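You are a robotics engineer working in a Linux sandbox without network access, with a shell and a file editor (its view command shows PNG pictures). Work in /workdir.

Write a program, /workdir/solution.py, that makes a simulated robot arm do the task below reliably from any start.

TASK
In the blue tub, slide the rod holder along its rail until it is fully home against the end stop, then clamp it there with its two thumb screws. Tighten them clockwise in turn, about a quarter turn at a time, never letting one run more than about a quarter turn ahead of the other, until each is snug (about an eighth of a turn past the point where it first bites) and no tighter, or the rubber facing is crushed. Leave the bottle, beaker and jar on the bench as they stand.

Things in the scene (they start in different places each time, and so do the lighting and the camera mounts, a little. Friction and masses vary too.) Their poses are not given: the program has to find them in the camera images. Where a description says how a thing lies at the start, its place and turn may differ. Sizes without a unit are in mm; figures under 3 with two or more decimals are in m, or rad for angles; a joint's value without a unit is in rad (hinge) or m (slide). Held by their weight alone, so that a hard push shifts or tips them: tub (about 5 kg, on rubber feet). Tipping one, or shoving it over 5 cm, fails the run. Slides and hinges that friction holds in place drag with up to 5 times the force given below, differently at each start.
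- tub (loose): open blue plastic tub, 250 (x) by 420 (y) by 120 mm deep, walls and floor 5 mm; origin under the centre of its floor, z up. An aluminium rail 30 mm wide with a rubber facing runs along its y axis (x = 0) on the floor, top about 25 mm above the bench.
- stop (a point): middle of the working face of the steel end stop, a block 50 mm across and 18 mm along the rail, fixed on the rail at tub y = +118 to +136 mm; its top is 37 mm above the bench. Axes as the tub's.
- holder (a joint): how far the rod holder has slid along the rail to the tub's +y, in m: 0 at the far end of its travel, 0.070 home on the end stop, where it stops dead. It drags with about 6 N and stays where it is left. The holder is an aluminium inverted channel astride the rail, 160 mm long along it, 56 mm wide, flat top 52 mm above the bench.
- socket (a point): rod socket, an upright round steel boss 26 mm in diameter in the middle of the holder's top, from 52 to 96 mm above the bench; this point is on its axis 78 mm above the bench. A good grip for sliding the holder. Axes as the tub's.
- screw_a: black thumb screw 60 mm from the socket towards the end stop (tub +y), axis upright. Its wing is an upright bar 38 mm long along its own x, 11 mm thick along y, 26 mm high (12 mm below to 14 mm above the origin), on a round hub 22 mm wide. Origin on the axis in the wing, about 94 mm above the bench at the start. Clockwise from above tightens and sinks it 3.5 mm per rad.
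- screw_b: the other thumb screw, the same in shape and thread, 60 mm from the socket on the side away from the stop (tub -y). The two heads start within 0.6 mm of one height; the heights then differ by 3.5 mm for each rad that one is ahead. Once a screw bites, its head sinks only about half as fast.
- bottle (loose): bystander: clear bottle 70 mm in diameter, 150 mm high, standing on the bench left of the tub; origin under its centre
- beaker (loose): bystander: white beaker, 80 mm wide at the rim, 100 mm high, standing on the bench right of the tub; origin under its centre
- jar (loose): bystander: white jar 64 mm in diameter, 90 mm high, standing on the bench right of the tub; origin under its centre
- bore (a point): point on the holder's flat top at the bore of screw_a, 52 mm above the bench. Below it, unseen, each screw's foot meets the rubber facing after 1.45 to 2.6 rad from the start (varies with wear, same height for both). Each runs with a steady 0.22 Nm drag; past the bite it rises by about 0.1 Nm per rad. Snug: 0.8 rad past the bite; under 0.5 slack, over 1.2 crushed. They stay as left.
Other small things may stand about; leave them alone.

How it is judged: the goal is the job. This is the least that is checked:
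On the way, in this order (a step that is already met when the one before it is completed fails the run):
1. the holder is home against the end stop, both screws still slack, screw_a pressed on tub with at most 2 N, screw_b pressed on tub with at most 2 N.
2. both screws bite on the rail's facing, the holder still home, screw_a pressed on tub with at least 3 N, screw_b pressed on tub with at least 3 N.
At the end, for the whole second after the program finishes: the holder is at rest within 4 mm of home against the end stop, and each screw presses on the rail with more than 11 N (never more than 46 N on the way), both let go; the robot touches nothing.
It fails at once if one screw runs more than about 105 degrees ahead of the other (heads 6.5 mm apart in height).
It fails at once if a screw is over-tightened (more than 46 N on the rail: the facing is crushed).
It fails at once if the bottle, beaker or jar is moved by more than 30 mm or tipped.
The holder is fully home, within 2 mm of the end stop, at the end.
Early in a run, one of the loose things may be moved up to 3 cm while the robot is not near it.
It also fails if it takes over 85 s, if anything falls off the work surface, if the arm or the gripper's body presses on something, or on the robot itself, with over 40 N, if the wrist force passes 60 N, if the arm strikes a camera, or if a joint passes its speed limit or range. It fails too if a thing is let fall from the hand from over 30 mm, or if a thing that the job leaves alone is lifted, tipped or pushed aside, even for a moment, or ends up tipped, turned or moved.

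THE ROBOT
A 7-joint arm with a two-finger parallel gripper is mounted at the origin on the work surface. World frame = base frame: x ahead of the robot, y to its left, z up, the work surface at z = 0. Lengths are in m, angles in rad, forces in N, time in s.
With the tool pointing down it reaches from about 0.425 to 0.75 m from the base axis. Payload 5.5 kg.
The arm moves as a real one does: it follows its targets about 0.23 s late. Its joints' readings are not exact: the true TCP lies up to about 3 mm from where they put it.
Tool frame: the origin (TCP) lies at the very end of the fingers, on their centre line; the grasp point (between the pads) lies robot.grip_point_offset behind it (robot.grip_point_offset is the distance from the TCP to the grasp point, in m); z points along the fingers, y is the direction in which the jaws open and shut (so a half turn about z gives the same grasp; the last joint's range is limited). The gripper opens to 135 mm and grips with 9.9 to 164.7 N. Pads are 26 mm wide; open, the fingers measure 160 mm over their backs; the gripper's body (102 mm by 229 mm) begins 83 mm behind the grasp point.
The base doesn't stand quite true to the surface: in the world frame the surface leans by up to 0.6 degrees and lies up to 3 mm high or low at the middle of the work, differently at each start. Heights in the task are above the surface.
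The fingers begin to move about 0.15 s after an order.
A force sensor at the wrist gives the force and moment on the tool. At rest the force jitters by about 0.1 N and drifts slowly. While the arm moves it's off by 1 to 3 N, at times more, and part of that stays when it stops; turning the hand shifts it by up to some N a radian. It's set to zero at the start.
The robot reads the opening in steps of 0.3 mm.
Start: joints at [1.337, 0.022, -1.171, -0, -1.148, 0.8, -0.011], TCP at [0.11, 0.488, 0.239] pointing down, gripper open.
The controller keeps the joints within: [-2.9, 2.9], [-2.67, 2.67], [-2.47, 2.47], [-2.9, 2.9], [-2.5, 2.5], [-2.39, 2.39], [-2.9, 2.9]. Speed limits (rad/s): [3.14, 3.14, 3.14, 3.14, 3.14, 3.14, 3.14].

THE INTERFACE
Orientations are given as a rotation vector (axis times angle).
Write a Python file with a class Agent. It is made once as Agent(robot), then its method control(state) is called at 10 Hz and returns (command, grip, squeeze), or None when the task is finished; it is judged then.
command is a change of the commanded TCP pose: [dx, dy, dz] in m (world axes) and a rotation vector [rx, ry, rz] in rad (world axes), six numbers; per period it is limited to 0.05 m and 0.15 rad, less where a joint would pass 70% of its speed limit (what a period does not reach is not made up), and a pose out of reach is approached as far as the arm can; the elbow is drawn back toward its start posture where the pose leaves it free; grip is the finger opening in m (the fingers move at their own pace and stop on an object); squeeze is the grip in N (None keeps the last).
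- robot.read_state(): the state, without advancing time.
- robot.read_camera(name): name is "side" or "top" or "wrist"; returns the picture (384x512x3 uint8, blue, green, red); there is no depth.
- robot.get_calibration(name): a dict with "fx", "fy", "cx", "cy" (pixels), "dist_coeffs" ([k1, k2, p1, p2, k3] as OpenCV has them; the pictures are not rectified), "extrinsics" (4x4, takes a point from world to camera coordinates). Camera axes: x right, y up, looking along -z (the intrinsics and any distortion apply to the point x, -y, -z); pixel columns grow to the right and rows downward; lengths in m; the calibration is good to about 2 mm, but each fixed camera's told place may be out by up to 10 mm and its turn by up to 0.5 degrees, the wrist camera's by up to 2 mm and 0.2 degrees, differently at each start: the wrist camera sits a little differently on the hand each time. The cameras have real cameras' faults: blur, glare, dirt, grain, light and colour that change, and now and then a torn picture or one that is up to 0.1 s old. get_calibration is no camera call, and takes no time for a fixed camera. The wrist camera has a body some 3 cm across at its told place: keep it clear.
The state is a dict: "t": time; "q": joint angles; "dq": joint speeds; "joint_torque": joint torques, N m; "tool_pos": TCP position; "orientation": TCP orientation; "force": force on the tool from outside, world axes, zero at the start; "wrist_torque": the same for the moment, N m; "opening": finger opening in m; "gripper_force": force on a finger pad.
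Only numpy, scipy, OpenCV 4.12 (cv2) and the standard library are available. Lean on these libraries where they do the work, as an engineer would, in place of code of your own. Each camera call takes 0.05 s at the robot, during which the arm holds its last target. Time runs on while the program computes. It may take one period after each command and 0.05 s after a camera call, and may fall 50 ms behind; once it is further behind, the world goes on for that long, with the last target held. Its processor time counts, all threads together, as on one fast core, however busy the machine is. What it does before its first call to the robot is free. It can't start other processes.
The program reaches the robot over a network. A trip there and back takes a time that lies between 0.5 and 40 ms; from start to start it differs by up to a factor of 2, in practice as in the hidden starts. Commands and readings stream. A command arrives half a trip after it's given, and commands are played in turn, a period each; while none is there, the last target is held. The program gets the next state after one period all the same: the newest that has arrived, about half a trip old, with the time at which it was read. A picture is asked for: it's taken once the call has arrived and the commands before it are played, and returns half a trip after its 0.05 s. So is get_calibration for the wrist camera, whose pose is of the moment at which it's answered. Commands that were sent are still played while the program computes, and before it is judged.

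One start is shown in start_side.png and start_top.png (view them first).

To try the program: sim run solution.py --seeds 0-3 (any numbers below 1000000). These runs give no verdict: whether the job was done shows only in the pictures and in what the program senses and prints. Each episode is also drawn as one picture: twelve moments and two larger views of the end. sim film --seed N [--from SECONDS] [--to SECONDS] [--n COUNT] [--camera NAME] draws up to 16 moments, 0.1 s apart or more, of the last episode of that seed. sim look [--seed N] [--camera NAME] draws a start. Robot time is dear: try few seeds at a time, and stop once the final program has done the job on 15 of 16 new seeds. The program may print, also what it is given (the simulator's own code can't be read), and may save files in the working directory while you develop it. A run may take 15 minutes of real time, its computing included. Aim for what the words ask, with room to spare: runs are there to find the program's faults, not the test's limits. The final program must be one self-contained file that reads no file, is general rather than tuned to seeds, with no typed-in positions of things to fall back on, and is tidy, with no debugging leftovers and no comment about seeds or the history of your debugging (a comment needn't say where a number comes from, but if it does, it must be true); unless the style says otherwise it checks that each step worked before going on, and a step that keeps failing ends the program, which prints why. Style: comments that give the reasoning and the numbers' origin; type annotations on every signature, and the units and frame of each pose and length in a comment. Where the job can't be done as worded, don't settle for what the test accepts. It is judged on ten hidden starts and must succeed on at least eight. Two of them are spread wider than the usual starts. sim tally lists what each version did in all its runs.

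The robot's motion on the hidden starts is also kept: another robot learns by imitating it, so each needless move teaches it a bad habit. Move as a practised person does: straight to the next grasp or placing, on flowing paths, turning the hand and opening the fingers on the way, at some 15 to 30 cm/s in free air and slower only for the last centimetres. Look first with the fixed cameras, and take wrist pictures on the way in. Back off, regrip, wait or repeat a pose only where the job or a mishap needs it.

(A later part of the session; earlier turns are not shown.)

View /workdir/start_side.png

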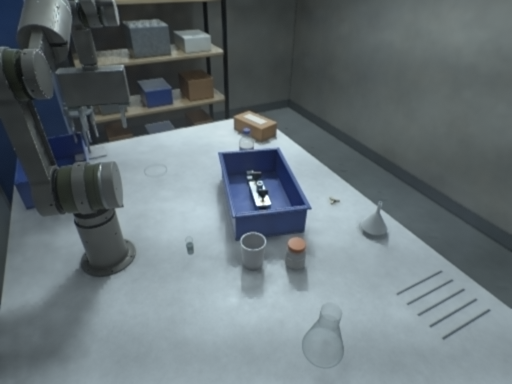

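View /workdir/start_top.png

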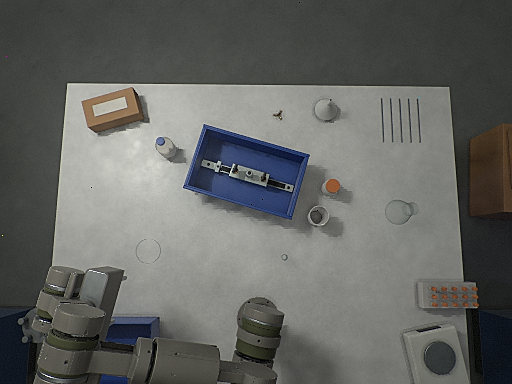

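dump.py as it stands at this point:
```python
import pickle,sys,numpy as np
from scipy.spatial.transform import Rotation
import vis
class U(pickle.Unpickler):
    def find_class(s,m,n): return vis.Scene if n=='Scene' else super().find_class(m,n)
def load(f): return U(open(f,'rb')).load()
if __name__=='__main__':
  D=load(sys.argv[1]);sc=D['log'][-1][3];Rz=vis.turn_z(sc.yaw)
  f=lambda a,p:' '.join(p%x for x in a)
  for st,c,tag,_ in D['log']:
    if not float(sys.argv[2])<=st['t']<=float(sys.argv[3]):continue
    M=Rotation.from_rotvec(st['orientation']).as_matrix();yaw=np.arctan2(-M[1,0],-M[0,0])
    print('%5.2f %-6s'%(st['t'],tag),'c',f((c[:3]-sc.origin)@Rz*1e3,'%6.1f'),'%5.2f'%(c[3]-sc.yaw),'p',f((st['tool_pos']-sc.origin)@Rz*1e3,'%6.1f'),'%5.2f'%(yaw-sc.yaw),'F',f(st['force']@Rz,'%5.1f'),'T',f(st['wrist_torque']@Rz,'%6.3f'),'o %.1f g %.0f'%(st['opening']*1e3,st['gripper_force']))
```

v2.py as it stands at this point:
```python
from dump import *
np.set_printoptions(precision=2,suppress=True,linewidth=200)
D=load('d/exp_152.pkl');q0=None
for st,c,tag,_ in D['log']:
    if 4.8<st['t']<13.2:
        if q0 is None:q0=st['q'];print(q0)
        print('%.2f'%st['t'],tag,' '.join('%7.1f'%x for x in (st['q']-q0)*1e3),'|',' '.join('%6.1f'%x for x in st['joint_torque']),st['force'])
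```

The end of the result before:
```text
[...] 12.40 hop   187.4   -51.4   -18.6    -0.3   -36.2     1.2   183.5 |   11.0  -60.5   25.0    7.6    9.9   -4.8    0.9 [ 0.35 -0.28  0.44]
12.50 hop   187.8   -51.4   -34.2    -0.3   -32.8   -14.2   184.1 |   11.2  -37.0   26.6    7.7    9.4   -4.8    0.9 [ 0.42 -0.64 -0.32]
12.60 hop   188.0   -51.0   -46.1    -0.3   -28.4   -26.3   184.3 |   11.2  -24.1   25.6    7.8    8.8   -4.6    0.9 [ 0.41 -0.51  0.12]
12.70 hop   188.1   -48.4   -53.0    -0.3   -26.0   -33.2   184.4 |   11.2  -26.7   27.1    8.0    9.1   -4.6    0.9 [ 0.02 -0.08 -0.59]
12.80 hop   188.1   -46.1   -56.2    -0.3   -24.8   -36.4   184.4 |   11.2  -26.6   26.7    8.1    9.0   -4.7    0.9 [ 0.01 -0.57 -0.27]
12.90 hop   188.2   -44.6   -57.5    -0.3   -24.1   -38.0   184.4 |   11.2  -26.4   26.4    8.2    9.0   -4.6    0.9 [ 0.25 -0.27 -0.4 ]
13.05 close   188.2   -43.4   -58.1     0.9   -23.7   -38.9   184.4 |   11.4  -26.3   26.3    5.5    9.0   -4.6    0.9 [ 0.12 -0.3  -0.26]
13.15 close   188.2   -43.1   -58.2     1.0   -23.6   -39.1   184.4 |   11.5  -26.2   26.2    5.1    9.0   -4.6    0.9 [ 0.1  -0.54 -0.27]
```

```bash
cd /workdir; cat > v2.py <<'E'
from dump import *
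import cv2
D=load('d/exp_152.pkl');sc=D['log'][-1][3]
im=np.full((900,1500,3),255,np.uint8)
for t in np.arange(.2,.5,.05): y=int(880-(t-.18)*2800);cv2.line(im,(0,y),(1500,y),(220,220,220));cv2.putText(im,'%.2f'%t,(0,y),0,.5,(0,0,0))
for a in np.arange(0,3.7,.2): cv2.line(im,(int(a*400),0),(int(a*400),900),(220,220,220));cv2.putText(im,'%.1f'%a,(int(a*400),895),0,.5,(0,0,0))
ang=[0,0];prev=None
for st,c,tag,_ in D['log']:
    M=Rotation.from_rotvec(st['orientation']).as_matrix();yaw=np.arctan2(-M[1,0],-M[0,0])
    if tag.startswith('turn') and st['gripper_force']>30:
        j=int(tag[-1]);d=vis.wrap(prev-yaw);ang[j]+=d
        tau=st['wrist_torque'][2]+.0035*st['force'][2]
        cv2.circle(im,(int(ang[j]*400),int(880-(tau-.18)*2800)),4,[(0,0,255),(255,0,0)][j],-1 if d>.02 else 1)
    prev=yaw
cv2.imwrite('a.png',im)
P=[cv2.resize(p[0][:310],None,fx=1.3,fy=1.3) for p in D['pics']]
cv2.imwrite('a0.png',np.vstack([np.hstack(P[i:i+3]) for i in (0,3,6)]))
E
python3 v2.py
```

View /workdir/a.png

View /workdir/a0.png

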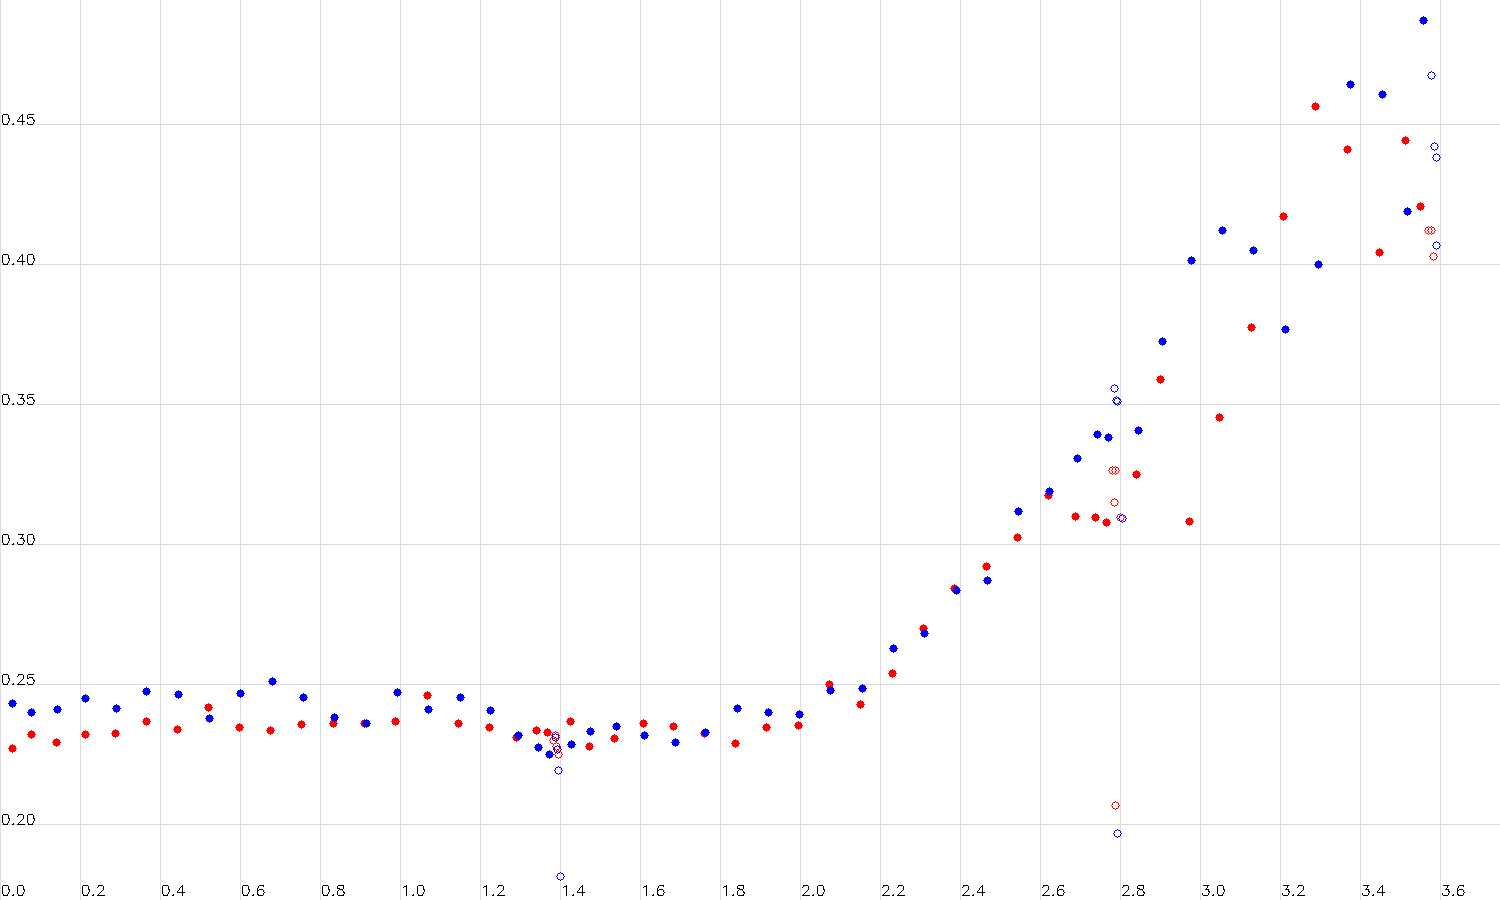

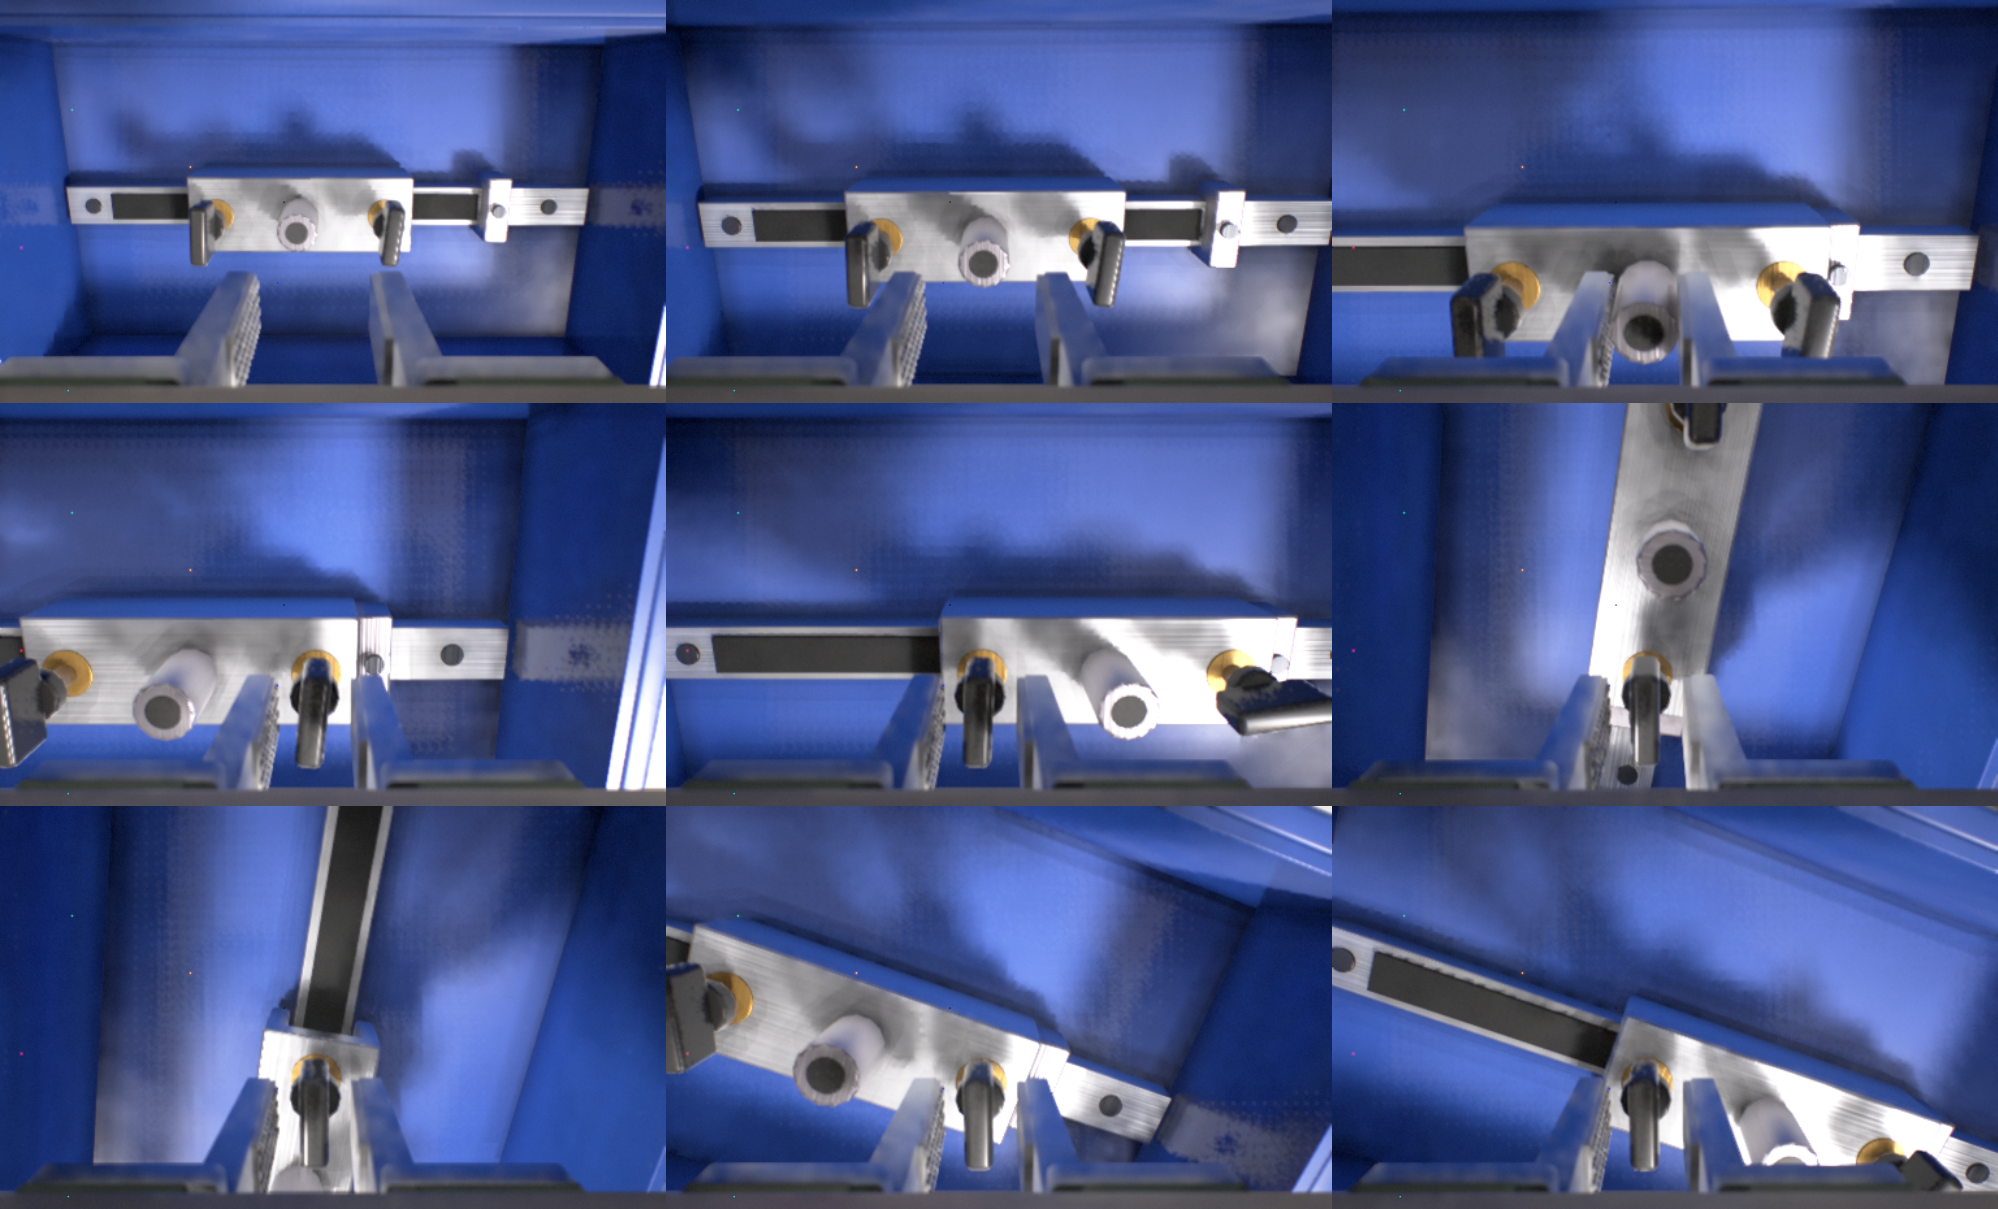

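```bash
cd /workdir; mkdir -p L; for s in $(seq 0 15); do for c in wrist top; do f=$(sim look --seed $s --camera $c | sed 's/picture: //'); mv $f L/${c}_$s.png; done; done
cat > v2.py <<'E'
import cv2,numpy as np
o=[];T=[]
for s in range(16):
    im=cv2.imread(f'L/wrist_{s}.png')
    a=np.hstack([im[195:275,70:135],im[195:275,355:420]])
    a=cv2.resize(a,None,fx=3.8,fy=3.8,interpolation=cv2.INTER_CUBIC);cv2.line(a,(0,60),(30,60),(0,0,255));cv2.line(a,(200,60),(290,60),(0,0,255));o.append(a)
    T.append(cv2.imread(f'L/top_{s}.png')[60:330,60:460])
print(im.shape)
cv2.imwrite('a.png',np.vstack([np.hstack(o[i:i+4]) for i in range(0,16,4)]))
cv2.imwrite('a0.png',np.vstack([np.hstack(T[i:i+4]) for i in range(0,16,4)]))
E
python3 v2.py
```

View /workdir/a.png

View /workdir/a0.png

```text
(384, 512, 3)
```

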